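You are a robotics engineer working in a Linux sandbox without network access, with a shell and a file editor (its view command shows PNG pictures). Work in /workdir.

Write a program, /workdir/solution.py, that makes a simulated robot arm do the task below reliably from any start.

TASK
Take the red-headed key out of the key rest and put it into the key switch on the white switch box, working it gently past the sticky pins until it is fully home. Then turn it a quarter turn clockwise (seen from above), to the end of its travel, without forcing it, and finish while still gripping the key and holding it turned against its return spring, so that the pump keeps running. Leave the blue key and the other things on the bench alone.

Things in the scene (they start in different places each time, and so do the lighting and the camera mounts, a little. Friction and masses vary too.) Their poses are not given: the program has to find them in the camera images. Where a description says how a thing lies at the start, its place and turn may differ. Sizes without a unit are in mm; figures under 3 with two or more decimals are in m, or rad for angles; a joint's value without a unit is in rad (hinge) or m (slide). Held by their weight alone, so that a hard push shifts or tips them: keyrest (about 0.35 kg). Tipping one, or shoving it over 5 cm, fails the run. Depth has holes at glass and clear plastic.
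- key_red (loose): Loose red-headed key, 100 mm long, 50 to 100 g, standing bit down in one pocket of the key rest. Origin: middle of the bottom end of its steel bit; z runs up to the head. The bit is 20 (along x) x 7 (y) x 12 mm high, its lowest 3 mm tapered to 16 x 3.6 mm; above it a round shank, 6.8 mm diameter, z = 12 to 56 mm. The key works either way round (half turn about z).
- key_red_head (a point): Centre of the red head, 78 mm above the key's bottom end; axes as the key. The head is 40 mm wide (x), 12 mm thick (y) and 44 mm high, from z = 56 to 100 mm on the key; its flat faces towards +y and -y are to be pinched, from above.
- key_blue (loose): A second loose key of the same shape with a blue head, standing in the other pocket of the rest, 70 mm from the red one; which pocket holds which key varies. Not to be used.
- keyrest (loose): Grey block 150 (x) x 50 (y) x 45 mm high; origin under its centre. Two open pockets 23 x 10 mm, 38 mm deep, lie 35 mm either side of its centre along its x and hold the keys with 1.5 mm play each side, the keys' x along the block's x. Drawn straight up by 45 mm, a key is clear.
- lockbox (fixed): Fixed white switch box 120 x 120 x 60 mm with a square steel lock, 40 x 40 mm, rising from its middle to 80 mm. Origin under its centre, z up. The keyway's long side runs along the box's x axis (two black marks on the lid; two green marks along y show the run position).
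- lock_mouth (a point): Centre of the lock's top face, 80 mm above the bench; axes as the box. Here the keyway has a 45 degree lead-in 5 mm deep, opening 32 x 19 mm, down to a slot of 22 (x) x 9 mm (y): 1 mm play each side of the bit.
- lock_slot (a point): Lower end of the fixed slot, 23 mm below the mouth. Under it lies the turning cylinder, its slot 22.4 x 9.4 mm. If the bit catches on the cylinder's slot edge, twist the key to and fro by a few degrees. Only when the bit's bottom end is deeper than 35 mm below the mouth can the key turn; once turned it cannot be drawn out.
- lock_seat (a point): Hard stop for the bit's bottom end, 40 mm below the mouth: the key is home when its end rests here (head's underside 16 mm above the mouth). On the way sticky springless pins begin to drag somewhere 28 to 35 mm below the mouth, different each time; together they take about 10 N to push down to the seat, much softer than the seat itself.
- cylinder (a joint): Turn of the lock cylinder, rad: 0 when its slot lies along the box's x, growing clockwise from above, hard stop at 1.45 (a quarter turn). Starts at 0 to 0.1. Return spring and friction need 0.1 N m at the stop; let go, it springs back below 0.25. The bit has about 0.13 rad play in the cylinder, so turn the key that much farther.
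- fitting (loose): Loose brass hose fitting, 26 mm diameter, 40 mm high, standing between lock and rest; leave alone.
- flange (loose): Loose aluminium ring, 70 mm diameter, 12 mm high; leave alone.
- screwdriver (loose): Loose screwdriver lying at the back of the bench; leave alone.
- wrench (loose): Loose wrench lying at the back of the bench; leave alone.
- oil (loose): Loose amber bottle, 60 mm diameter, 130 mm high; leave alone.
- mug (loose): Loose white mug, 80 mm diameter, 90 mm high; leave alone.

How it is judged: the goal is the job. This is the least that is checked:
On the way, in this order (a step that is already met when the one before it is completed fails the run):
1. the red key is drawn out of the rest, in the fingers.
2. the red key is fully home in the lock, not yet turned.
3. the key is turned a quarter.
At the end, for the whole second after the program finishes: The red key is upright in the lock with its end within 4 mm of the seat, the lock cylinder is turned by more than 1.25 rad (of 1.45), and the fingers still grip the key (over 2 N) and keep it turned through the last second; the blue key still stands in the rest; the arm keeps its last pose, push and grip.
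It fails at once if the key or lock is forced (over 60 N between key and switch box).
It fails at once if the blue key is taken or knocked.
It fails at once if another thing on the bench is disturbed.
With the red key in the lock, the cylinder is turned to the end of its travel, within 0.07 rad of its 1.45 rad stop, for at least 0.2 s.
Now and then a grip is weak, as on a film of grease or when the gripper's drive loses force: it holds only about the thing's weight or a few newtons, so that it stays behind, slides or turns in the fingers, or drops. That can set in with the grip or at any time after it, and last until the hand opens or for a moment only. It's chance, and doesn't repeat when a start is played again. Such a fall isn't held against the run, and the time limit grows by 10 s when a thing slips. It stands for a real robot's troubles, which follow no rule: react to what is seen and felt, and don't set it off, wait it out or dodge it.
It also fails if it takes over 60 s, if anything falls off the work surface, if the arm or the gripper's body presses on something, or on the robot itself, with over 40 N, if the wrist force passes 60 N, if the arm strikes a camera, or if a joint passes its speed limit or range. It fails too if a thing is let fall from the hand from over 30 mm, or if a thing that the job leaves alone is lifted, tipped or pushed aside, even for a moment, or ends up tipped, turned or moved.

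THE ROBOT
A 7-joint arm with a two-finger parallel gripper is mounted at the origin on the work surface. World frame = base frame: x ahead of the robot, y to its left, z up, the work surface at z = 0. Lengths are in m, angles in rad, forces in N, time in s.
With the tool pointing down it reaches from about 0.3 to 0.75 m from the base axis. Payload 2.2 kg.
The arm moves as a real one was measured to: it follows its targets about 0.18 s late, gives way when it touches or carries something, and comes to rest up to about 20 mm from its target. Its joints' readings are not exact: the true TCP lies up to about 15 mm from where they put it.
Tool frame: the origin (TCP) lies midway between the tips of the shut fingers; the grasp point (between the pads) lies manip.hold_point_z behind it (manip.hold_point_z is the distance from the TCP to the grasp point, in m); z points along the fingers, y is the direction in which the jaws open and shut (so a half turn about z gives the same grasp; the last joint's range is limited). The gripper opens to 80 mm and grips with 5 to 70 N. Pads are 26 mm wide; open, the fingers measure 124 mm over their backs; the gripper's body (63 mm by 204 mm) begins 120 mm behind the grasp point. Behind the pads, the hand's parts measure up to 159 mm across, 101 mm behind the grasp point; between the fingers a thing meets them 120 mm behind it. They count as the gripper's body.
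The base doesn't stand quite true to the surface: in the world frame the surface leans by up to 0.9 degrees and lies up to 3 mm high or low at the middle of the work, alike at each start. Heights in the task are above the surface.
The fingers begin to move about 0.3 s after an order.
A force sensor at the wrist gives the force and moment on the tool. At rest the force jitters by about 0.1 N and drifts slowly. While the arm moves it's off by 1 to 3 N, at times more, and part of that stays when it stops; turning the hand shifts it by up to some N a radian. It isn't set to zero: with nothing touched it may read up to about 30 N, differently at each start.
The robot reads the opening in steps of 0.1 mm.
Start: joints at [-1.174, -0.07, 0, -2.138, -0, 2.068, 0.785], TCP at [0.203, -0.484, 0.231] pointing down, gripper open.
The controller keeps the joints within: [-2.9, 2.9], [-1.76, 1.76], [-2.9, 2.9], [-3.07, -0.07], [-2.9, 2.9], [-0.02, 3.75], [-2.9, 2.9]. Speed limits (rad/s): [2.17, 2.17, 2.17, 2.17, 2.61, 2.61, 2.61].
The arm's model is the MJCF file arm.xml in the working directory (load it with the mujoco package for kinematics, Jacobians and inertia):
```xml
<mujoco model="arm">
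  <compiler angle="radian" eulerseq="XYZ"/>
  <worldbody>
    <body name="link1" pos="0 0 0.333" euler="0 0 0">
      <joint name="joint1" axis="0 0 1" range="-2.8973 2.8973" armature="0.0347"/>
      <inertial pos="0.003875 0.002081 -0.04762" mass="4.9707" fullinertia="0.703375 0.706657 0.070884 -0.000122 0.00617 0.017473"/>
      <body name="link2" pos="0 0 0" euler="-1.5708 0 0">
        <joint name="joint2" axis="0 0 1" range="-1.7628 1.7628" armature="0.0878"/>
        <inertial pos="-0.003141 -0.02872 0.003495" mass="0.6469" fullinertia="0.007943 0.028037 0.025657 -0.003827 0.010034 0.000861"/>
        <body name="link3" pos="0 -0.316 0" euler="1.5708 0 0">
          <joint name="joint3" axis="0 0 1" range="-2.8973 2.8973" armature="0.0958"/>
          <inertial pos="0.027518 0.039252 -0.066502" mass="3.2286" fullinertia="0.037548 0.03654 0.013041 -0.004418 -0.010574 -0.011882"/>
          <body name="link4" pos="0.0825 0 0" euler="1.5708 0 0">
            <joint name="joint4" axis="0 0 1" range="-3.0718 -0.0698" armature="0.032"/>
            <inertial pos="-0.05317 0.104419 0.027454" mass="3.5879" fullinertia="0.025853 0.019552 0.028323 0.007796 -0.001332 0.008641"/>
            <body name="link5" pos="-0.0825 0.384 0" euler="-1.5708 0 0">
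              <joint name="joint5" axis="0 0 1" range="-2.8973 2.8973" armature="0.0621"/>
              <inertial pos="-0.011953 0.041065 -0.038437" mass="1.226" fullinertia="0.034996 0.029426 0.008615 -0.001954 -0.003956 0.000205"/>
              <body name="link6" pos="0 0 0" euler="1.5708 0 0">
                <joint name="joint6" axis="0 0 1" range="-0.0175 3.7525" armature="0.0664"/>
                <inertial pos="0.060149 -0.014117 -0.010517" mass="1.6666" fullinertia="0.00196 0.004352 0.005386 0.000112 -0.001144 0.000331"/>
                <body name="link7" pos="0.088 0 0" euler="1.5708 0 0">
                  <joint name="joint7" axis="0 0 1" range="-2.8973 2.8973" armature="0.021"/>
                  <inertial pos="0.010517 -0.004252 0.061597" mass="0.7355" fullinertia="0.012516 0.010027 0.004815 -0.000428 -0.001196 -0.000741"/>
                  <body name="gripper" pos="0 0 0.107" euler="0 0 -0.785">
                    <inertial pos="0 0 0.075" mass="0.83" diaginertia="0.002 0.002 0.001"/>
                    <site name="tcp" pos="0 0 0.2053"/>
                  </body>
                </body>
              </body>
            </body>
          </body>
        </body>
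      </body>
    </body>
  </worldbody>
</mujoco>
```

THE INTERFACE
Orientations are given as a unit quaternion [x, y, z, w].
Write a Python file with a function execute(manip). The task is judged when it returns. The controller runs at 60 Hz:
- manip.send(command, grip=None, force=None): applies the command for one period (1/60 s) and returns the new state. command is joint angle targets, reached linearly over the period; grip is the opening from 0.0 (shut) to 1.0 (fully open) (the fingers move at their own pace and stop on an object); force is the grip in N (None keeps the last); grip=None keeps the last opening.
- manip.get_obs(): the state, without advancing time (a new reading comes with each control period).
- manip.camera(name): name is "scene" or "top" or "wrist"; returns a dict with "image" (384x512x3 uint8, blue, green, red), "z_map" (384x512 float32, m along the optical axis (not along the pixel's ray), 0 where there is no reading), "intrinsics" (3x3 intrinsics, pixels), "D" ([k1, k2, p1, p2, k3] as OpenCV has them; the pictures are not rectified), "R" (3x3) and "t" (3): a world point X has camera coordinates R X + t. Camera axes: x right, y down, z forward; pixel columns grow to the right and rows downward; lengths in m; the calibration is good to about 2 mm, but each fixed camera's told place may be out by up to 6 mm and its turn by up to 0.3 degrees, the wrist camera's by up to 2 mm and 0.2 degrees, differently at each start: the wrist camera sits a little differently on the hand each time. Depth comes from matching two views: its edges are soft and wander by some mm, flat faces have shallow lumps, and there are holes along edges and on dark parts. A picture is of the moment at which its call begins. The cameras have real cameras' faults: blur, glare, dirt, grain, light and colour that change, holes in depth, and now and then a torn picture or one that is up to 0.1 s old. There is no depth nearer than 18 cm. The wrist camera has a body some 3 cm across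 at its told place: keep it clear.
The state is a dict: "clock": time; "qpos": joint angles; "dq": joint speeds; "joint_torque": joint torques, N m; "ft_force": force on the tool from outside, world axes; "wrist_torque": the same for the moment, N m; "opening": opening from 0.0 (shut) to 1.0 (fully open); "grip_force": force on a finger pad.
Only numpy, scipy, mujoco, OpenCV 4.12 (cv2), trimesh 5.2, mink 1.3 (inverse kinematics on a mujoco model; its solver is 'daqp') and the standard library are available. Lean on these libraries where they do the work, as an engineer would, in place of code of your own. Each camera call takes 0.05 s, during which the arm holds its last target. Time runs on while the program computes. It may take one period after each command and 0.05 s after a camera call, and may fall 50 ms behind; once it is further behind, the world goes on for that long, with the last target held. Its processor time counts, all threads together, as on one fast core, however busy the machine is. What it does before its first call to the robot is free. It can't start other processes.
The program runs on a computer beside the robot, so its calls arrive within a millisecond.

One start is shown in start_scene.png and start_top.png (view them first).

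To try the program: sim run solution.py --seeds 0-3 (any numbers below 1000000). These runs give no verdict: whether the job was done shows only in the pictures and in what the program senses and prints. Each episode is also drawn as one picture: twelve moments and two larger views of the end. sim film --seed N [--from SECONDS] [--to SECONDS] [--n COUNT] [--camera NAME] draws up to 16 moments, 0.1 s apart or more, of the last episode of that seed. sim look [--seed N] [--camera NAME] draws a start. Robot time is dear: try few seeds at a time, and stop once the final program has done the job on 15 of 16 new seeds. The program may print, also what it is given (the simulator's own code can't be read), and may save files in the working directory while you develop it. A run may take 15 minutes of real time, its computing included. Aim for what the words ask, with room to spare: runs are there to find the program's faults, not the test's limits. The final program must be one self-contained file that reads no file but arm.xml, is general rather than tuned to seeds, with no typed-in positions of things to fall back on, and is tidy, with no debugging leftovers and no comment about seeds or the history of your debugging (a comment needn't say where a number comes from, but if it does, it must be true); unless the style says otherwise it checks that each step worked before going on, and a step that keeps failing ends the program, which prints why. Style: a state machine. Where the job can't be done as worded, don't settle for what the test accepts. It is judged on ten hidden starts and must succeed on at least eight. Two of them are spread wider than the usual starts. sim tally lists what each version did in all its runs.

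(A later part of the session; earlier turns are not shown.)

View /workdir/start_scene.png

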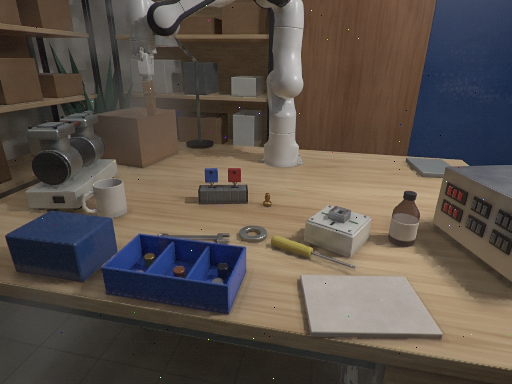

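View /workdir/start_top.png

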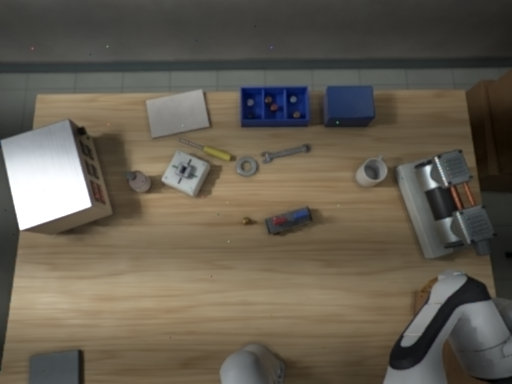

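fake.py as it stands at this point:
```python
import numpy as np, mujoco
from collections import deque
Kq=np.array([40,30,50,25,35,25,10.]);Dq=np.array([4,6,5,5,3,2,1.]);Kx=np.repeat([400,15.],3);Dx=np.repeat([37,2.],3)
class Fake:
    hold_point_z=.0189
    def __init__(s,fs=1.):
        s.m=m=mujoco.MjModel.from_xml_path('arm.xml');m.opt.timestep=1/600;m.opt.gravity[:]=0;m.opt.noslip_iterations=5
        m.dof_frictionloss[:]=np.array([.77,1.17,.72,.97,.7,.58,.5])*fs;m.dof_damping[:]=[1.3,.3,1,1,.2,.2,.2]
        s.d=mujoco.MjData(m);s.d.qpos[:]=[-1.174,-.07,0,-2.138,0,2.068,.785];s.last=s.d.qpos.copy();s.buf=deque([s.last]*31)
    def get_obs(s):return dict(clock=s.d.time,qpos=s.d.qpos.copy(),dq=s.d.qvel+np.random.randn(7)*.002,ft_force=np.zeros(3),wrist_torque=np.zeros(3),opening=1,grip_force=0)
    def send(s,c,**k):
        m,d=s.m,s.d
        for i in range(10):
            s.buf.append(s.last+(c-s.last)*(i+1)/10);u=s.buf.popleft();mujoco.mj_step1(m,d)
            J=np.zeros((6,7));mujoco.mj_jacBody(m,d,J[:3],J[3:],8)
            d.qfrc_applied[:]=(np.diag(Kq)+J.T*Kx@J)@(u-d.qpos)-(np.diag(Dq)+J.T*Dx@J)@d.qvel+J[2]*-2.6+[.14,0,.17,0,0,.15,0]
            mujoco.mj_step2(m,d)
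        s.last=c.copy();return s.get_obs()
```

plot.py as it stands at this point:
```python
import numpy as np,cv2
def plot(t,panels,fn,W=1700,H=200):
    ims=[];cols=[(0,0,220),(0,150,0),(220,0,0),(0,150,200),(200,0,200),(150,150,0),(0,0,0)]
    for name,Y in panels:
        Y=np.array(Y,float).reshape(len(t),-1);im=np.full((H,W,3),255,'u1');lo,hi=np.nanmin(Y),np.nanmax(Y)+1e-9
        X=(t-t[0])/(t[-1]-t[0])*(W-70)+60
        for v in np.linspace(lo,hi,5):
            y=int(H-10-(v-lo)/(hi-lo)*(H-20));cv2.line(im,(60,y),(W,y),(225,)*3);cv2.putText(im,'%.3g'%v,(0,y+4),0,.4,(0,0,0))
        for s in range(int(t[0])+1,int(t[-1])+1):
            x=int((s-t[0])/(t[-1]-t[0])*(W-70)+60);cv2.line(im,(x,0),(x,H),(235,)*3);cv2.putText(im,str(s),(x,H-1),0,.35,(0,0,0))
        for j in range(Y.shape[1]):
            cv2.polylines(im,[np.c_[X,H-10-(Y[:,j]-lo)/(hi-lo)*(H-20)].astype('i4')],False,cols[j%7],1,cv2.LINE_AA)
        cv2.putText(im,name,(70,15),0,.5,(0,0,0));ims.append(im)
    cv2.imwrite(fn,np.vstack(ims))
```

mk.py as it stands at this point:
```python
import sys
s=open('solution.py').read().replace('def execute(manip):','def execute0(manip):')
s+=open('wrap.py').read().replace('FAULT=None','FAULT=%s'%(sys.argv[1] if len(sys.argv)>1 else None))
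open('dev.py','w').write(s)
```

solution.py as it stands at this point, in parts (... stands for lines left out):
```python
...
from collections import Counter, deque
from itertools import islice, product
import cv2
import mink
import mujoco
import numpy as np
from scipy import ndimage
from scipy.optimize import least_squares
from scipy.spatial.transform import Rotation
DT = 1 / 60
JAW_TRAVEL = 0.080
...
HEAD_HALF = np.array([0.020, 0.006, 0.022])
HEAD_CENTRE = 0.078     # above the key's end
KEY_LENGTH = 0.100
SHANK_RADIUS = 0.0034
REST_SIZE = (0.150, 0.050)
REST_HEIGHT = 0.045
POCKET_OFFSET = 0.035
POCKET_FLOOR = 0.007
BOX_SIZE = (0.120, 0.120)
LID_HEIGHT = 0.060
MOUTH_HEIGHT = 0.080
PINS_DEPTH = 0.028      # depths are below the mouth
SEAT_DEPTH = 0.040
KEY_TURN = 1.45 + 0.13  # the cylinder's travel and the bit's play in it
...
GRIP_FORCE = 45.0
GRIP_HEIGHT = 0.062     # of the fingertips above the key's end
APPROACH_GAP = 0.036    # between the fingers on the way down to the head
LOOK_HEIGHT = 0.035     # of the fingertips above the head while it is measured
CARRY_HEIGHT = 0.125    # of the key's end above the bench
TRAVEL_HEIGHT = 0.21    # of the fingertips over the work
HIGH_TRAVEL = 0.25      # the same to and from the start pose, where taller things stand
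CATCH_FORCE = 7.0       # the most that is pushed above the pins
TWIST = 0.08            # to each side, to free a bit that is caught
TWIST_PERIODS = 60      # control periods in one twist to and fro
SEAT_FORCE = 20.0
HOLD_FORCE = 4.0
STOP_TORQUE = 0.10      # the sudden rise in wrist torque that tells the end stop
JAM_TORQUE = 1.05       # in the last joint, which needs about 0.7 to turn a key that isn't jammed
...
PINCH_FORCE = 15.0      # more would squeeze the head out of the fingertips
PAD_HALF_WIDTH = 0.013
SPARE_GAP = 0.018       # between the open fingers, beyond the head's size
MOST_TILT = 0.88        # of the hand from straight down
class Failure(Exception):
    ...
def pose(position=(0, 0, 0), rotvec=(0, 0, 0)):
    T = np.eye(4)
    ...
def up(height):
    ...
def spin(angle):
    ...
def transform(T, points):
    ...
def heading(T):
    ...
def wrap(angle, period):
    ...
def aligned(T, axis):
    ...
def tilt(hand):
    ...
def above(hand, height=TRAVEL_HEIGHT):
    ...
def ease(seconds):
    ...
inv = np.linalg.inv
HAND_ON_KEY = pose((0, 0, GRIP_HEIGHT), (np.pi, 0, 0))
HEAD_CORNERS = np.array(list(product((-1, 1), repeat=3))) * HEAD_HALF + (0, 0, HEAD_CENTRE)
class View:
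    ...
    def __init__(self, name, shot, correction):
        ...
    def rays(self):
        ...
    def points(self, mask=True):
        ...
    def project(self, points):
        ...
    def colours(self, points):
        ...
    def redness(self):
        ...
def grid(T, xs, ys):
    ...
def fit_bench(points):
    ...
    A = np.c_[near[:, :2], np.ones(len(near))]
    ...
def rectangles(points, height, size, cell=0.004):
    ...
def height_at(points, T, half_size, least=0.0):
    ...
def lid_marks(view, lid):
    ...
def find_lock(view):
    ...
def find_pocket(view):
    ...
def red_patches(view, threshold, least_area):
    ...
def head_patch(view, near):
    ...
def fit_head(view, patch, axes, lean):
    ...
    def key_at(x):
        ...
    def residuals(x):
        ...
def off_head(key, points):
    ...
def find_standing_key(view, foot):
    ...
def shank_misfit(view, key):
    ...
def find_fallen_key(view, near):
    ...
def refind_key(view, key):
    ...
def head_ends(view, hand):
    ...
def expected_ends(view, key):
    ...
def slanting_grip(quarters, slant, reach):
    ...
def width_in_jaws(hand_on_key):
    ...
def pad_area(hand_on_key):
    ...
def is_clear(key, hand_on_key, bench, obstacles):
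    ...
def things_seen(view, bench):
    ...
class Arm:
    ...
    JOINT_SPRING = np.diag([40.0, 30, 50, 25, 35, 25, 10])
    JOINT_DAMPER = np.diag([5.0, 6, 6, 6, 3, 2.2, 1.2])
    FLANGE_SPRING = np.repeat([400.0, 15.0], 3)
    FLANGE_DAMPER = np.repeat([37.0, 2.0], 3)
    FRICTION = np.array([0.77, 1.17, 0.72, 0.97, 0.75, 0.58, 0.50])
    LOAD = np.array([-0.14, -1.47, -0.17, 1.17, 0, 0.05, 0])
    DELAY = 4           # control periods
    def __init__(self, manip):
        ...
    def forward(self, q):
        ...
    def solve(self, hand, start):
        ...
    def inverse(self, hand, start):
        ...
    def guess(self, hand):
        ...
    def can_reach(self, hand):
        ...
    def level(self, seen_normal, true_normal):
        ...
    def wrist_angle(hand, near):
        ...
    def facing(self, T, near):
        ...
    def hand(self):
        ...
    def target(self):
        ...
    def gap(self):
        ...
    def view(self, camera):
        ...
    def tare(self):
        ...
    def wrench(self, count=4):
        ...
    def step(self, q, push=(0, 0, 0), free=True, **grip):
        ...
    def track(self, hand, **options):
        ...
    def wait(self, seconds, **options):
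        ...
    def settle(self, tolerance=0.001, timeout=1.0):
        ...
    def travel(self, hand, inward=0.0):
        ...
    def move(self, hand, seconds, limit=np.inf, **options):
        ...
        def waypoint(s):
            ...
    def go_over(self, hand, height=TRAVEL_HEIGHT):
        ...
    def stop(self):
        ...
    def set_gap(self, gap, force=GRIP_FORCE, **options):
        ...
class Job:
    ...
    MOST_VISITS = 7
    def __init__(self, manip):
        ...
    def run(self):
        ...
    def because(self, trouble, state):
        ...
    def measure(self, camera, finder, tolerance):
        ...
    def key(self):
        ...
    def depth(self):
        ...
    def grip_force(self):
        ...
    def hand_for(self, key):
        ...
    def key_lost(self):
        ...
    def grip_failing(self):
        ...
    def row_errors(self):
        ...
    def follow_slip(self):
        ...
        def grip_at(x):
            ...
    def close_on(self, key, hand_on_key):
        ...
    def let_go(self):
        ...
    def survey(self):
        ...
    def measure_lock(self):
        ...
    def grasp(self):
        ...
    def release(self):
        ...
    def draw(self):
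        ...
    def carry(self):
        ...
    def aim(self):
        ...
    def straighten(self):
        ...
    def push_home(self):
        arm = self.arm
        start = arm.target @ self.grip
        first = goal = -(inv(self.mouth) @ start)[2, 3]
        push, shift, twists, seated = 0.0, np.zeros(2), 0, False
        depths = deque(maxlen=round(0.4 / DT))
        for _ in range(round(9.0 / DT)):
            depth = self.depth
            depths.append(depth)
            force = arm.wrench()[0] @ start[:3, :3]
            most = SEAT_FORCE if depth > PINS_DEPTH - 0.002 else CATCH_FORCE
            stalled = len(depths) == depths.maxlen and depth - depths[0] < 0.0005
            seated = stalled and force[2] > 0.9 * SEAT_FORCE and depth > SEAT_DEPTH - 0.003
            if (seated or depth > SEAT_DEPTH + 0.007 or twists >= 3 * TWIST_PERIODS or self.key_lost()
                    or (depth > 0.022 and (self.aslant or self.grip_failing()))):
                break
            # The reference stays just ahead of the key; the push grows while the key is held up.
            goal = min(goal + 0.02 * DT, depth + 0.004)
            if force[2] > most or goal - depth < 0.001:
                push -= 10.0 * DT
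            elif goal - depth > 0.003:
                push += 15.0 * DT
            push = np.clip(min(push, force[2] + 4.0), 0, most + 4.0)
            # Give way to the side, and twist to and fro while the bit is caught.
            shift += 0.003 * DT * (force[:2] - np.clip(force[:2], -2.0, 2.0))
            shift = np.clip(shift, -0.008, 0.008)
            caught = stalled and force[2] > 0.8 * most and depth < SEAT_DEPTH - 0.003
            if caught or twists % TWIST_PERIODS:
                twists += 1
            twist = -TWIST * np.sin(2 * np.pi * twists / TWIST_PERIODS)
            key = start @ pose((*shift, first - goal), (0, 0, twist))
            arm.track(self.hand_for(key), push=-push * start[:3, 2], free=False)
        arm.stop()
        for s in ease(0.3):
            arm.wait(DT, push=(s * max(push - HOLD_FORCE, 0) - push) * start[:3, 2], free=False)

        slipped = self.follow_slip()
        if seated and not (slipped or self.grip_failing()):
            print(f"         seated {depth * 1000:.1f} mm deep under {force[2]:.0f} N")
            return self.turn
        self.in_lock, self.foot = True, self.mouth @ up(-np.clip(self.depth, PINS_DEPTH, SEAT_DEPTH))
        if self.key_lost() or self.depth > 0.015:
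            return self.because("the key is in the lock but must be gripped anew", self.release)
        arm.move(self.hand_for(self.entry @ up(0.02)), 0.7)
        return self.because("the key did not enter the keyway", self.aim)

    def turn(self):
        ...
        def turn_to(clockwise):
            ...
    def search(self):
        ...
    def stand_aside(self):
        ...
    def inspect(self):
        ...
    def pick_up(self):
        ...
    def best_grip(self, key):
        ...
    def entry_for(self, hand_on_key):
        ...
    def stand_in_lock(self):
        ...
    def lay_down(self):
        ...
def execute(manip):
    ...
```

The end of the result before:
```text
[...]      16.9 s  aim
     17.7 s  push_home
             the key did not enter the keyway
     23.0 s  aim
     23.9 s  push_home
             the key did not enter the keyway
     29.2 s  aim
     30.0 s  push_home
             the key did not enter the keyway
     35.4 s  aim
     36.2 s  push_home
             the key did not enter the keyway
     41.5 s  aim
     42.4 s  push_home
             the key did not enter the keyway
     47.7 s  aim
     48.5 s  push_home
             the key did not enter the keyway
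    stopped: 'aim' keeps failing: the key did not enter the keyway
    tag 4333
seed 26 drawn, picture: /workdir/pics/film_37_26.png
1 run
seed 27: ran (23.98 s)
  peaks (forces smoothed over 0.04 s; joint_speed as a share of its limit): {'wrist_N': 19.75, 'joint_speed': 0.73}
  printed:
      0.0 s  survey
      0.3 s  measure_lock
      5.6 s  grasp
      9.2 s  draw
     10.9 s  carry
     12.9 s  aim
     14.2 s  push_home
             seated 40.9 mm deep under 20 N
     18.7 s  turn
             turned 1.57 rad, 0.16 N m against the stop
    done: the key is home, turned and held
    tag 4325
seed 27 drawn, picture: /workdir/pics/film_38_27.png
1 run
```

```bash
cd /workdir; python - <<'E'
from solution import *
from fake import Fake
from plot import plot
import pickle
a=Arm(Fake());log=pickle.load(open('d/r_4333.pkl','rb'))[0]
log=[l for l in log if 11.7<l['clock']<17]
g=lambda k:np.array([l[k] for l in log]);H=np.array([a.forward(q) for q in g('qpos')]);R=H[0,:3,:3]
tip=(H@[0,0,.062,1])[:,:3];tip=(tip-tip[0])@R*1e3
F=(g('ft_force')-g('ft_force')[:6].mean(0))@R;M=(g('wrist_torque')-g('wrist_torque')[:6].mean(0))@R
plot(g('clock'),[('tip',tip),('F',F),('Fxy',F[:,:2]),('M',M),('yaw',[heading(inv(H[0])@h) for h in H])],'d/c.png')
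E
```

View /workdir/d/c.png

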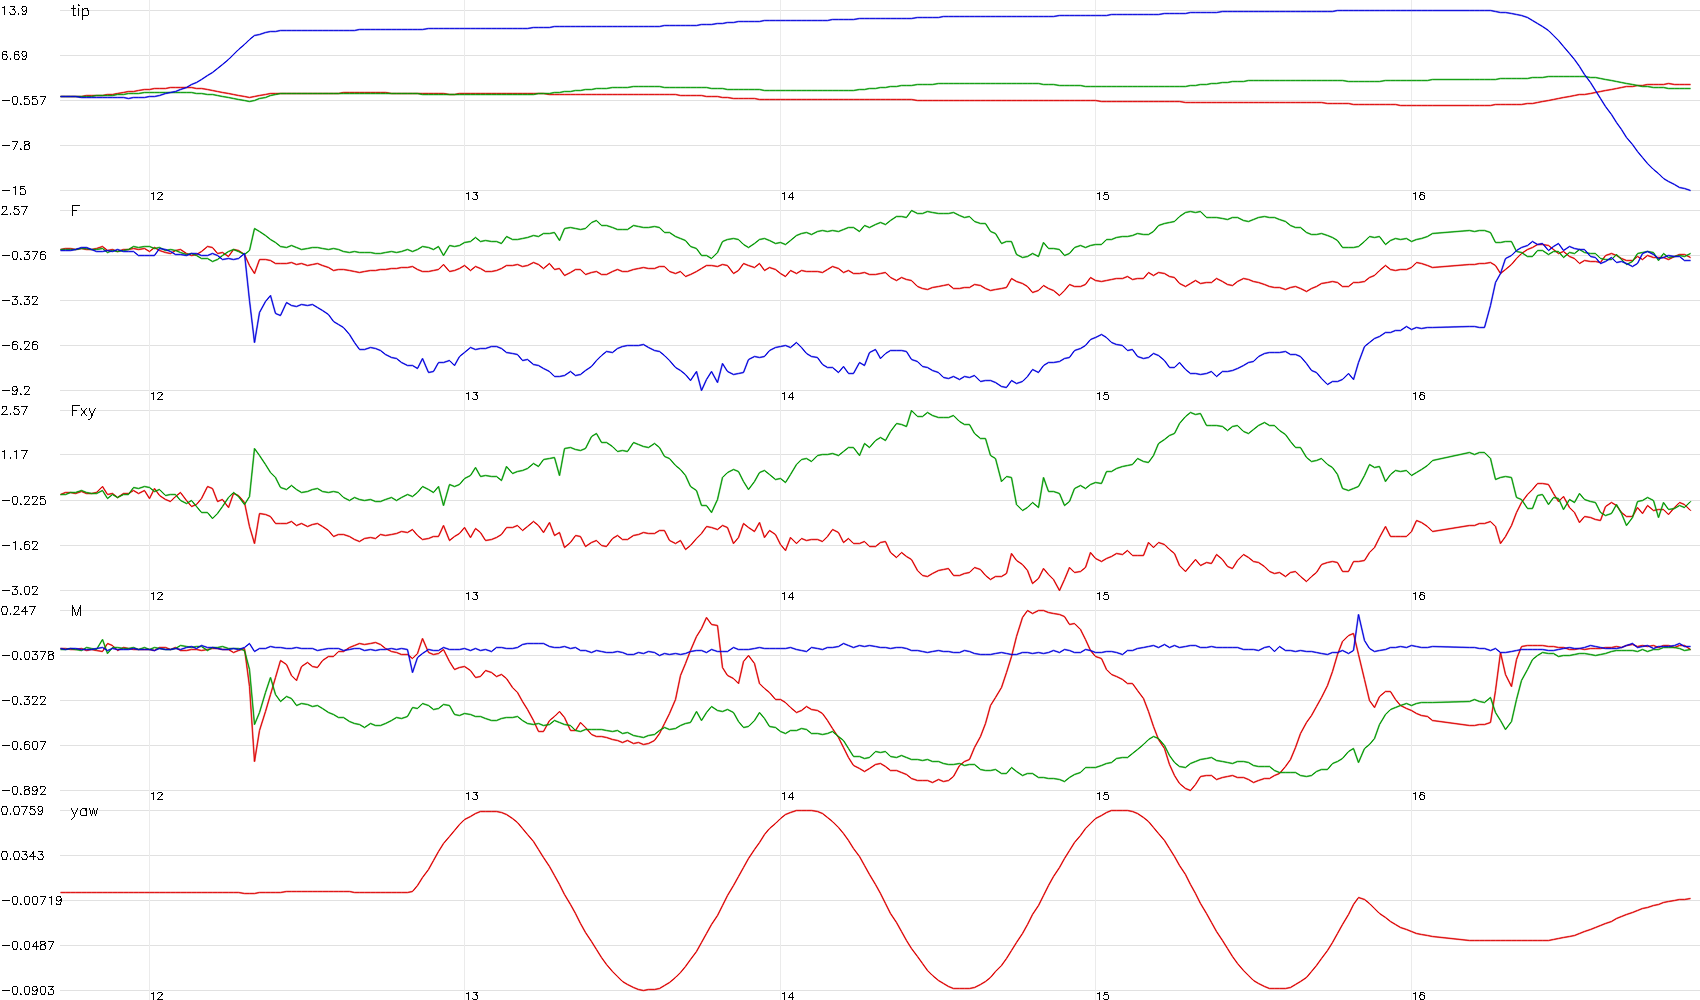

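```bash
cd /workdir; python - <<'E'
s=open('solution.py').read()
def R(a,b,n=1):
    global s
    assert s.count(a)==n,(s.count(a),a)
    s=s.replace(a,b)
R("shift += 0.003 * DT * (force[:2] - np.clip(force[:2], -2.0, 2.0))","shift += 0.004 * DT * (force[:2] - np.clip(force[:2], -0.6, 0.6))")
R('''        arm.move(self.hand_for(self.entry @ up(0.02)), 0.7)
''','''        arm.move(up(0.02) @ arm.target, 0.6)
        self.entry = self.entry @ pose((*shift / 2, 0))     # the way in which the lead-in pushed
''')
open('solution.py','w').write(s)
E
python mk.py "[('aim',0,0,0,(0.004,0.004,0),0.10)]"; sim run dev.py --seeds 26,28; awk 'length>100{print FILENAME": "FNR": "length}' solution.py; sed -n '/^class Job/,$p' solution.py
```

```text
seed 26: ran (29.47 s)
  peaks (forces smoothed over 0.04 s; joint_speed as a share of its limit): {'wrist_N': 20.27, 'joint_speed': 0.66}
  printed:
      0.0 s  survey
      0.3 s  measure_lock
      3.7 s  grasp
      7.3 s  draw
             the key has moved in the fingers
             the grip does not hold the key firmly
      9.0 s  release
     10.2 s  grasp
     13.8 s  draw
     15.6 s  carry
     17.0 s  aim
     18.3 s  push_home
             seated 40.8 mm deep under 20 N
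     22.9 s  turn
             turned 1.76 rad, 0.14 N m against the stop
    done: the key is home, turned and held
    tag 4333
seed 28: ran (30.7 s)
  peaks (forces smoothed over 0.04 s; joint_speed as a share of its limit): {'wrist_N': 7.38, 'joint_speed': 0.74}
  printed:
      0.0 s  survey
      0.3 s  measure_lock
      6.0 s  grasp
      9.6 s  draw
             the key has moved in the fingers
             the grip does not hold the key firmly
     11.2 s  release
     12.5 s  grasp
     16.1 s  draw
     17.8 s  carry
     19.3 s  aim
     20.7 s  push_home
             the key has moved in the fingers
             the key is in the lock but must be gripped anew
     25.0 s  release
     26.3 s  grasp
             the red key does not stand where it should
     27.4 s  search
     28.6 s  inspect
    stopped: the hand cannot reach [ 0.721 -0.369  0.21 ]
    tag 4973
seed 26 drawn, picture: /workdir/pics/film_40_26.png
seed 28 drawn, picture: /workdir/pics/film_40_28.png
2 run
solution.py: 292: 101
solution.py: 494: 102
solution.py: 502: 102
solution.py: 540: 102
solution.py: 717: 101
solution.py: 732: 102
solution.py: 742: 105
solution.py: 744: 104
solution.py: 819: 102
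solution.py: 897: 102
solution.py: 924: 101
solution.py: 966: 102
solution.py: 1008: 104
solution.py: 1054: 105
solution.py: 1071: 101
class Job:
    """The state machine: each state is a method that returns the next state, or None when done."""

    MOST_VISITS = 7

    def __init__(self, manip):
        self.arm = Arm(manip)
        self.pad_centre = manip.hold_point_z
        self.mouth = None           # the lock's mouth, facing as the hand does to turn the key
        self.entry = None           # the key's pose at the mouth on its way in
        self.pocket = None          # the floor of the red key's pocket
        self.in_lock = False        # whether the key, when let go, stands in the lock or the pocket
        self.foot = None            # about where its end then stands
        self.grip = None            # the key's pose in the hand
        self.aslant = False         # whether it is held as it was picked up after a fall
        self.grip_gap = None        # the opening when the grip was fresh
        self.row_offsets = None     # seen less expected rows of the head when the grip was fresh
        self.red_spot = None        # about where the head of a fallen key is
        self.fallen = None          # the pose of a fallen key
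        self.bench = None
        self.obstacles = None       # points on the things that stand on the bench
        self.trouble = None

    def run(self):
        state, visits = self.survey, Counter()
        while state:
            name = state.__name__
            visits[name] += 1
            if visits[name] > self.MOST_VISITS:
                raise Failure(f"'{name}' keeps failing: {self.trouble}")
            print(f"{self.arm.obs['clock']:5.1f} s  {name}")
            state = state()

    def because(self, trouble, state):
        self.trouble = trouble
        print(f"         {trouble}")
        return state

    # What is seen and felt.

    def measure(self, camera, finder, tolerance):
        """A pose on which two pictures agree, which a torn or stale picture would not."""
        seen = []
        for _ in range(5):
            found = finder(self.arm.view(camera))
            self.arm.wait(DT)
            if found is None:
                continue
            for earlier in seen:
                change = inv(earlier) @ found
                yaw = wrap(heading(change), np.pi)
                if np.linalg.norm(change[:3, 3]) < tolerance and abs(yaw) < 0.05:
                    return earlier @ pose(change[:3, 3] / 2, (0, 0, yaw / 2))
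            seen.append(found)
        return None

    @property
    def key(self):
        return self.arm.hand @ self.grip

    @property
    def depth(self):
        return -(inv(self.mouth) @ self.key)[2, 3]

    @property
    def grip_force(self):
        return PINCH_FORCE if self.aslant else GRIP_FORCE

    def hand_for(self, key):
        return key @ inv(self.grip)

    def key_lost(self):
        return self.arm.gap < 0.7 * self.grip_gap

    def grip_failing(self):
        """Whether the jaws have lost force, shut on nothing or been prised apart."""
        return (self.arm.obs["grip_force"] < self.grip_force / 2
                or abs(self.arm.gap - self.grip_gap) > 0.003)

    def row_errors(self):
        """Seen less expected picture rows of the held head's ends (None if unsure), and the view."""
        seen = []
        for _ in range(4):
            view = self.arm.view("wrist")
            ends = head_ends(view, self.arm.hand)
            if ends is None:
                continue
            errors = ends - expected_ends(view, self.key)
            for earlier in seen:
                if np.abs(errors - earlier).max() < 2.5:
                    return (errors + earlier) / 2, view
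            seen.append(errors)
        return None, view

    def follow_slip(self):
        """Whether the key is seen to have slid or swung in the fingers; if so, notes its new pose."""
        if self.row_offsets is None or self.key_lost():
            return False
        errors, view = self.row_errors()
        if errors is None or np.abs(errors - self.row_offsets).max() < 3.5:
            return False
        hand, seen = self.arm.hand, expected_ends(view, self.key) + errors - self.row_offsets

        def grip_at(x):
            slide, swing = x
            return pose((0, 0, slide - self.pad_centre), (0, swing, 0)) @ up(self.pad_centre) @ self.grip

        fit = least_squares(lambda x: np.r_[expected_ends(view, hand @ grip_at(x)) - seen, x[1] / 0.05],
                            np.zeros(2), x_scale=[0.001, 0.03])
        if np.abs(fit.fun).max() > 4.0:     # no likely slip looks like this; glare or shadow does
            return False
        self.grip = grip_at(fit.x)
        print("         the key has moved in the fingers")
        return True

    def close_on(self, key, hand_on_key):
        """Shuts the jaws on the key and notes how it is held; tells whether the grip is sound."""
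        arm = self.arm
        # The jaws centre the head and lay it flat on the pads; the rest of any error stays.
        error = inv(arm.hand) @ key @ hand_on_key
        swing = np.arctan2(error[0, 2], error[2, 2])
        self.grip = pose(error[:3, 3] * (1, 0, 1), (0, swing, 0)) @ inv(hand_on_key)
        arm.set_gap(0.0, self.grip_force, free=False)
        for _ in range(round(1.2 / DT)):
            arm.wait(DT, free=False)
            if arm.obs["grip_force"] > 0.9 * self.grip_force:
                break
        arm.wait(0.1, free=False)
        self.grip_gap = arm.gap
        self.row_offsets = None if self.aslant else self.row_errors()[0]
        squeeze = width_in_jaws(hand_on_key) - arm.gap
        return -0.003 < squeeze < 0.008 and not self.grip_failing()

    def let_go(self):
        arm = self.arm
        arm.stop()
        arm.set_gap(width_in_jaws(inv(self.grip)) + SPARE_GAP, free=False)
        arm.wait(0.6, free=False)
        arm.move(arm.target @ up(-0.05), 0.6)
        self.aslant = False

    # States: the job itself.

    def survey(self):
        """Finds box and rest roughly, with the scene camera if the top one does not show them."""
        for camera in ("top", "scene"):
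            if self.mouth is None:
                self.mouth = self.measure(camera, find_lock, 0.006)
            if self.pocket is None:
                self.pocket = self.measure(camera, find_pocket, 0.008)
        view = self.arm.view("top")
        self.bench = fit_bench(view.points())
        if self.mouth is None or self.pocket is None or self.bench is None:
            return self.because("the fixed cameras do not show both box and rest", self.survey)
        self.obstacles = things_seen(view, self.bench)
        return self.measure_lock

    def measure_lock(self):
        arm = self.arm
        # The last joint starts half of the turn before the middle of its range.
        self.mouth = arm.facing(self.mouth, -KEY_TURN / 2)
        arm.go_over(self.mouth @ pose((-0.01, 0, 0.04)) @ HAND_ON_KEY, HIGH_TRAVEL)
        arm.settle(0.004)
        bench = self.measure("wrist", lambda view: fit_bench(view.points()), 0.003)
        if bench is not None:
            arm.level(bench[:3, 2], self.bench[:3, 2])
        mouth = self.measure("wrist", find_lock, 0.0015)
        if bench is None or mouth is None:
            self.mouth = self.mouth @ up(0.02)
            return self.because("the wrist camera does not show the lock", self.measure_lock)
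        self.mouth = arm.facing(mouth, arm.obs["qpos"][6])
        if abs(heading(inv(arm.hand) @ self.mouth)) > 0.3:
            return self.because("the keyway lies another way than it seemed", self.measure_lock)
        self.foot = self.pocket = arm.facing(self.pocket, np.clip(arm.obs["qpos"][6], -1.0, 1.0))
        arm.travel(self.pocket @ up(CARRY_HEIGHT - POCKET_FLOOR) @ HAND_ON_KEY)
        return self.grasp

    def grasp(self):
        """Pinches the flat faces of the key that stands in the pocket or in the lock."""
        arm = self.arm
        arm.set_gap(JAW_TRAVEL)
        look = self.foot @ up(KEY_LENGTH + LOOK_HEIGHT - GRIP_HEIGHT) @ HAND_ON_KEY
        if np.abs(look - arm.target)[:2].max() > 0.3 or np.abs(look - arm.target)[:2, 3].max() > 0.03:
            arm.go_over(look)
        else:
            arm.move(look, 0.7)
        arm.settle(0.003)
        key = self.measure("wrist", lambda view: find_standing_key(view, self.foot), 0.003)
        if key is None:
            return self.because("the red key does not stand where it should", self.search)
        arm.set_gap(APPROACH_GAP)
        arm.move(key @ up(KEY_LENGTH + 0.01 - GRIP_HEIGHT) @ HAND_ON_KEY, 0.5)
        arm.tare()
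        if not arm.move(key @ HAND_ON_KEY, 0.8, limit=8.0):
            return self.because("the fingers met something on the way down", self.grasp)
        arm.settle(0.001, 0.6)
        arm.tare()
        if not self.close_on(key, HAND_ON_KEY):
            return self.because("the grip on the head is not sound", self.release)
        return self.straighten if self.in_lock else self.draw

    def release(self):
        self.let_go()
        return self.grasp

    def draw(self):
        arm = self.arm
        standing = arm.target
        # The grip is checked while the bit is still in its pocket, where the key cannot fall.
        came_up = arm.move(standing @ up(-0.02), 0.5, limit=10.0, free=False)
        arm.wait(0.1, free=False)
        if self.key_lost():
            return self.because("the key stayed behind", self.release)
        if not came_up or self.follow_slip() or self.grip_failing():
            arm.move(standing, 0.9, limit=3.0, free=False)
            return self.because("the grip does not hold the key firmly", self.release)
        arm.move(standing @ up(POCKET_FLOOR - CARRY_HEIGHT), 0.9)
        if self.follow_slip():
            arm.move(self.hand_for(self.pocket @ up(CARRY_HEIGHT - POCKET_FLOOR)), 0.4)
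        if self.key_lost():
            return self.because("the key fell out of the fingers", self.search)
        return self.carry

    def carry(self):
        self.entry = self.mouth @ spin(-0.03)   # the cylinder may stand a little clockwise
        # The way bows round what stands between rest and lock, which a falling key would hit.
        self.arm.travel(self.hand_for(self.entry @ up(CARRY_HEIGHT - MOUTH_HEIGHT)), inward=0.12)
        return self.aim

    def aim(self):
        arm = self.arm
        self.follow_slip()
        if not self.key_lost():
            arm.move(self.hand_for(self.entry @ up(0.008)), 0.6)
            arm.settle(0.0015, 0.5)
            arm.wait(0.1)
            arm.tare()
        if self.key_lost():
            return self.because("the key fell out of the fingers", self.search)
        return self.push_home

    def straighten(self):
        """Stands a key that was gripped anew in the lock upright."""
        upright = self.hand_for(aligned(self.key, self.mouth[:3, 2]))
        self.arm.move(upright, 0.5, limit=10.0, free=False)
        return self.push_home

    def push_home(self):
        arm = self.arm
        start = arm.target @ self.grip
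        first = goal = -(inv(self.mouth) @ start)[2, 3]
        push, shift, twists, seated = 0.0, np.zeros(2), 0, False
        depths = deque(maxlen=round(0.4 / DT))
        for _ in range(round(9.0 / DT)):
            depth = self.depth
            depths.append(depth)
            force = arm.wrench()[0] @ start[:3, :3]
            most = SEAT_FORCE if depth > PINS_DEPTH - 0.002 else CATCH_FORCE
            stalled = len(depths) == depths.maxlen and depth - depths[0] < 0.0005
            seated = stalled and force[2] > 0.9 * SEAT_FORCE and depth > SEAT_DEPTH - 0.003
            if (seated or depth > SEAT_DEPTH + 0.007 or twists >= 3 * TWIST_PERIODS or self.key_lost()
                    or (depth > 0.022 and (self.aslant or self.grip_failing()))):
                break
            # The reference stays just ahead of the key; the push grows while the key is held up.
            goal = min(goal + 0.02 * DT, depth + 0.004)
            if force[2] > most or goal - depth < 0.001:
                push -= 10.0 * DT
            elif goal - depth > 0.003:
                push += 15.0 * DT
            push = np.clip(min(push, force[2] + 4.0), 0, most + 4.0)
            # Give way to the side, and twist to and fro while the bit is caught.
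            shift += 0.004 * DT * (force[:2] - np.clip(force[:2], -0.6, 0.6))
            shift = np.clip(shift, -0.008, 0.008)
            caught = stalled and force[2] > 0.8 * most and depth < SEAT_DEPTH - 0.003
            if caught or twists % TWIST_PERIODS:
                twists += 1
            twist = -TWIST * np.sin(2 * np.pi * twists / TWIST_PERIODS)
            key = start @ pose((*shift, first - goal), (0, 0, twist))
            arm.track(self.hand_for(key), push=-push * start[:3, 2], free=False)
        arm.stop()
        for s in ease(0.3):
            arm.wait(DT, push=(s * max(push - HOLD_FORCE, 0) - push) * start[:3, 2], free=False)

        slipped = self.follow_slip()
        if seated and not (slipped or self.grip_failing()):
            print(f"         seated {depth * 1000:.1f} mm deep under {force[2]:.0f} N")
            return self.turn
        self.in_lock, self.foot = True, self.mouth @ up(-np.clip(self.depth, PINS_DEPTH, SEAT_DEPTH))
        if self.key_lost() or self.depth > 0.015:
            return self.because("the key is in the lock but must be gripped anew", self.release)
        arm.move(up(0.02) @ arm.target, 0.6)
        self.entry = self.entry @ pose((*shift / 2, 0))     # the way in which the lead-in pushed
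        return self.because("the key did not enter the keyway", self.aim)

    def turn(self):
        arm = self.arm
        axis = self.mouth[:3, 2]
        pivot = aligned(self.key, axis)
        hand_on_pivot = inv(pivot) @ arm.target
        start = -heading(inv(self.mouth) @ pivot)
        torques, efforts = deque(maxlen=round(0.35 / DT)), deque([0.0], maxlen=5)

        def turn_to(clockwise):
            arm.track(pivot @ spin(start - clockwise) @ hand_on_pivot,
                      push=-HOLD_FORCE * axis, free=False)
            torques.append(arm.wrench()[1] @ axis)
            efforts.append(arm.obs["joint_torque"][6])

        # Briskly over most of the travel, then creeping up to the stop. The wrist torque drifts
        # as the hand turns, so only a sudden rise while creeping counts as the stop.
        brisk = start + ease(2.0) * (KEY_TURN - 0.15 - start)
        creep = np.arange(brisk[-1], KEY_TURN + 0.25, 0.15 * DT)
        free_torque = None
        for angle in np.r_[brisk, creep]:
            turn_to(angle)
            if angle > KEY_TURN - 0.06 and torques[-1] - min(torques) > STOP_TORQUE:
                free_torque = min(torques)
            if free_torque is not None or np.mean(efforts) > JAM_TORQUE or self.grip_failing():
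                break
        if free_torque is not None:
            for _ in range(round(0.5 / DT)):
                turn_to(angle)
            pressing = torques[-1] - free_torque
            if pressing > STOP_TORQUE / 2 and not self.grip_failing():
                print(f"         turned {angle:.2f} rad, {pressing:.2f} N m against the stop")
                return None
        for s in ease(0.4 + 0.7 * abs(angle)):
            turn_to(angle + s * (0.1 - angle))
        self.in_lock, self.foot = True, self.mouth @ pose((0, 0, -SEAT_DEPTH), (0, 0, -0.1))
        return self.because(f"the key is not held at its stop (turned {angle:.2f} rad)", self.release)

    # States: getting a fallen key back.

    def search(self):
        """Looks for the red head near the way along which the key was carried."""
        self.aslant = False
        self.arm.set_gap(JAW_TRAVEL)
        self.arm.move(above(self.arm.target), 1.2)      # meanwhile the key comes to rest
        way = np.linspace(self.pocket[:2, 3], self.mouth[:2, 3], 20)
        spots = [(np.linalg.norm(way - middle[:2], axis=1).min(), middle)
                 for camera in ("top", "scene")
                 for _, middle in red_patches(self.arm.view(camera), 0.15, 25) if middle[2] < 0.17]
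        distance, self.red_spot = min(spots, key=lambda spot: spot[0], default=(np.inf, None))
        if distance > 0.2:
            return self.because("the red key is nowhere to be seen", self.stand_aside)
        return self.inspect

    def stand_aside(self):
        """Takes the arm out of the fixed cameras' sight."""
        self.arm.go_over(above(self.arm.forward(self.arm.home), HIGH_TRAVEL), HIGH_TRAVEL)
        return self.search

    def inspect(self):
        """Measures the fallen key and what stands close to it."""
        arm = self.arm
        x, y, _ = self.red_spot
        look = arm.facing(pose((x, y, 0.19), (0, 0, np.arctan2(y, x))), arm.obs["qpos"][6])
        arm.go_over(look @ pose((-0.05, 0, 0), (np.pi, 0, 0)))
        arm.settle(0.004)
        key = self.measure("wrist", lambda view: find_fallen_key(view, self.red_spot), 0.005)
        view = arm.view("wrist")
        bench = fit_bench(view.points())
        if key is None or bench is None:
            return self.because("the wrist camera does not show the fallen key", self.stand_aside)
        for hole, in_lock in ((self.pocket, False), (self.mouth @ up(-PINS_DEPTH), True)):
            x, y, z = (inv(hole) @ key)[:3, 3]
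            if key[2, 2] > 0.93 and np.hypot(x, y) < 0.02 and z < 0.025:
                self.foot, self.in_lock = hole @ up(z), in_lock
                return self.grasp
        head = (key @ up(HEAD_CENTRE))[:3, 3]
        near = things_seen(view, bench)
        on_key = (off_head(key, near) < 0.005) | (np.hypot(*transform(inv(key), near)[:, :2].T) < 0.013)
        near = near[~on_key & (np.linalg.norm(near - head, axis=1) < 0.12)]
        far = self.obstacles[np.linalg.norm(self.obstacles - head, axis=1) > 0.10]
        self.fallen, self.bench, self.obstacles = key, bench, np.r_[near, far]
        return self.pick_up

    def pick_up(self):
        arm = self.arm
        hand_on_key = self.best_grip(self.fallen)
        if hand_on_key is None:
            raise Failure("the fallen key lies where the fingers cannot get at it")
        hand = self.fallen @ hand_on_key
        self.grip, self.aslant = inv(hand_on_key), True
        self.red_spot = (self.fallen @ up(HEAD_CENTRE))[:3, 3]
        arm.set_gap(width_in_jaws(hand_on_key) + SPARE_GAP)
        arm.go_over(hand @ up(-0.06))
        arm.settle(0.003)
        # Tilting the hand changes the joints' errors, so the head is located once more from here.
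        key = self.measure("wrist", lambda view: refind_key(view, self.fallen), 0.003)
        if key is not None:
            self.fallen = pose(transform(key, HEAD_CORNERS).mean(0) - self.red_spot) @ self.fallen
            hand = self.fallen @ hand_on_key
        arm.wait(0.1)
        arm.tare()
        if arm.move(hand, 1.1, limit=6.0):
            arm.settle(0.001, 0.4)
            if self.close_on(self.fallen, hand_on_key):
                arm.move(up(0.015) @ hand, 0.4, free=False)
                if not self.grip_failing():
                    arm.move(up(0.12 - self.red_spot[2]) @ hand, 0.6)
                    return self.stand_in_lock
                arm.move(hand, 0.6, limit=4.0, free=False)
        self.let_go()
        return self.because("the fingers did not get a firm hold of the fallen key", self.inspect)

    def best_grip(self, key):
        """The best grip on the key where it lies, or None.

        One that can stand the key in the lock comes first, then a wide hold and little travel.
        """
        arm, grips = self.arm, []
        for quarters, slant in product(range(4), np.radians(np.arange(-135, 136, 15))):
            if tilt(key @ slanting_grip(quarters, slant, 0)) > MOST_TILT:
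                continue
            deepest_first = (slanting_grip(quarters, slant, reach)
                             for reach in np.arange(0.016, -0.016, -0.001))
            grip = next((g for g in deepest_first if is_clear(key, g, self.bench, self.obstacles)), None)
            if grip is not None and pad_area(grip) > 60e-6 and arm.can_reach(key @ grip):
                wrist_travel = abs(arm.wrist_angle(key @ grip, 0) - arm.obs["qpos"][6])
                merit = np.log(pad_area(grip)) - 0.2 * wrist_travel - tilt(key @ grip)
                can_stand = self.entry_for(grip) is not None
                if can_stand or quarters % 2:       # only a key held by its sides can be laid flat
                    grips.append((can_stand, merit, grip))
        return max(grips, key=lambda item: item[:2])[2] if grips else None

    def entry_for(self, hand_on_key):
        """A pose at the mouth from which a key so held can be pushed in, or None."""
        entries = []
        for entry in (self.mouth @ spin(-0.03), self.mouth @ spin(np.pi - 0.03)):
            key = entry @ up(-SEAT_DEPTH)
            hand = key @ hand_on_key
            if (tilt(hand) < MOST_TILT and is_clear(key, hand_on_key, self.bench, self.obstacles)
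                    and self.arm.can_reach(hand)):
                entries.append((abs(self.arm.wrist_angle(hand, 0) - self.arm.obs["qpos"][6]), entry))
        return min(entries, key=lambda item: item[0])[1] if entries else None

    def stand_in_lock(self):
        """Tilts the hand over the lock so that the key hangs upright."""
        self.entry = self.entry_for(inv(self.grip))
        if self.entry is None:
            return self.lay_down
        self.arm.go_over(self.hand_for(self.entry @ up(0.03)))
        return self.aim

    def lay_down(self):
        """Lays the key on the nearest free spot from which it can be taken and stood up."""
        arm = self.arm
        face_up = -np.sign(self.grip[2, 1])
        lying = pose((0, 0, HEAD_HALF[1]), (face_up * np.pi / 2, 0, 0)) @ up(-HEAD_CENTRE)
        spots = [self.bench @ spin(bearing) @ pose((radius, 0, 0), (0, 0, way)) @ lying
                 for radius, bearing, way in product(np.arange(0.34, 0.53, 0.03),
                                                     np.arange(-0.8, 0.81, 0.1), (0, np.pi))]
        here = arm.target[:3, 3]
        spots.sort(key=lambda spot: np.linalg.norm(spot[:3, 3] - here))
        free = (spot for spot in spots
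                if np.count_nonzero(off_head(spot, self.obstacles) < 0.07) < 8
                and arm.can_reach(self.hand_for(spot)))
        for key in islice(free, 20):
            grip = self.best_grip(key)
            if grip is not None and self.entry_for(grip) is not None:
                break
        else:
            raise Failure("there is no free spot where the key could be gripped anew")
        arm.go_over(up(0.02) @ self.hand_for(key))
        if self.key_lost():
            return self.because("the key fell out of the fingers", self.search)
        arm.wait(0.2)
        arm.tare()
        arm.move(up(-0.008) @ self.hand_for(key), 1.2, limit=4.0)
        # Once let go, the key settles flat where the bench has stopped it.
        shift = transform(self.key, HEAD_CORNERS).mean(0) - transform(key, HEAD_CORNERS).mean(0)
        self.fallen = pose(shift) @ key
        self.bench = up(shift[2]) @ self.bench
        self.let_go()
        return self.pick_up


def execute(manip):
    try:
        Job(manip).run()
        print("done: the key is home, turned and held")
    except Failure as failure:
        print(f"stopped: {failure}")
```

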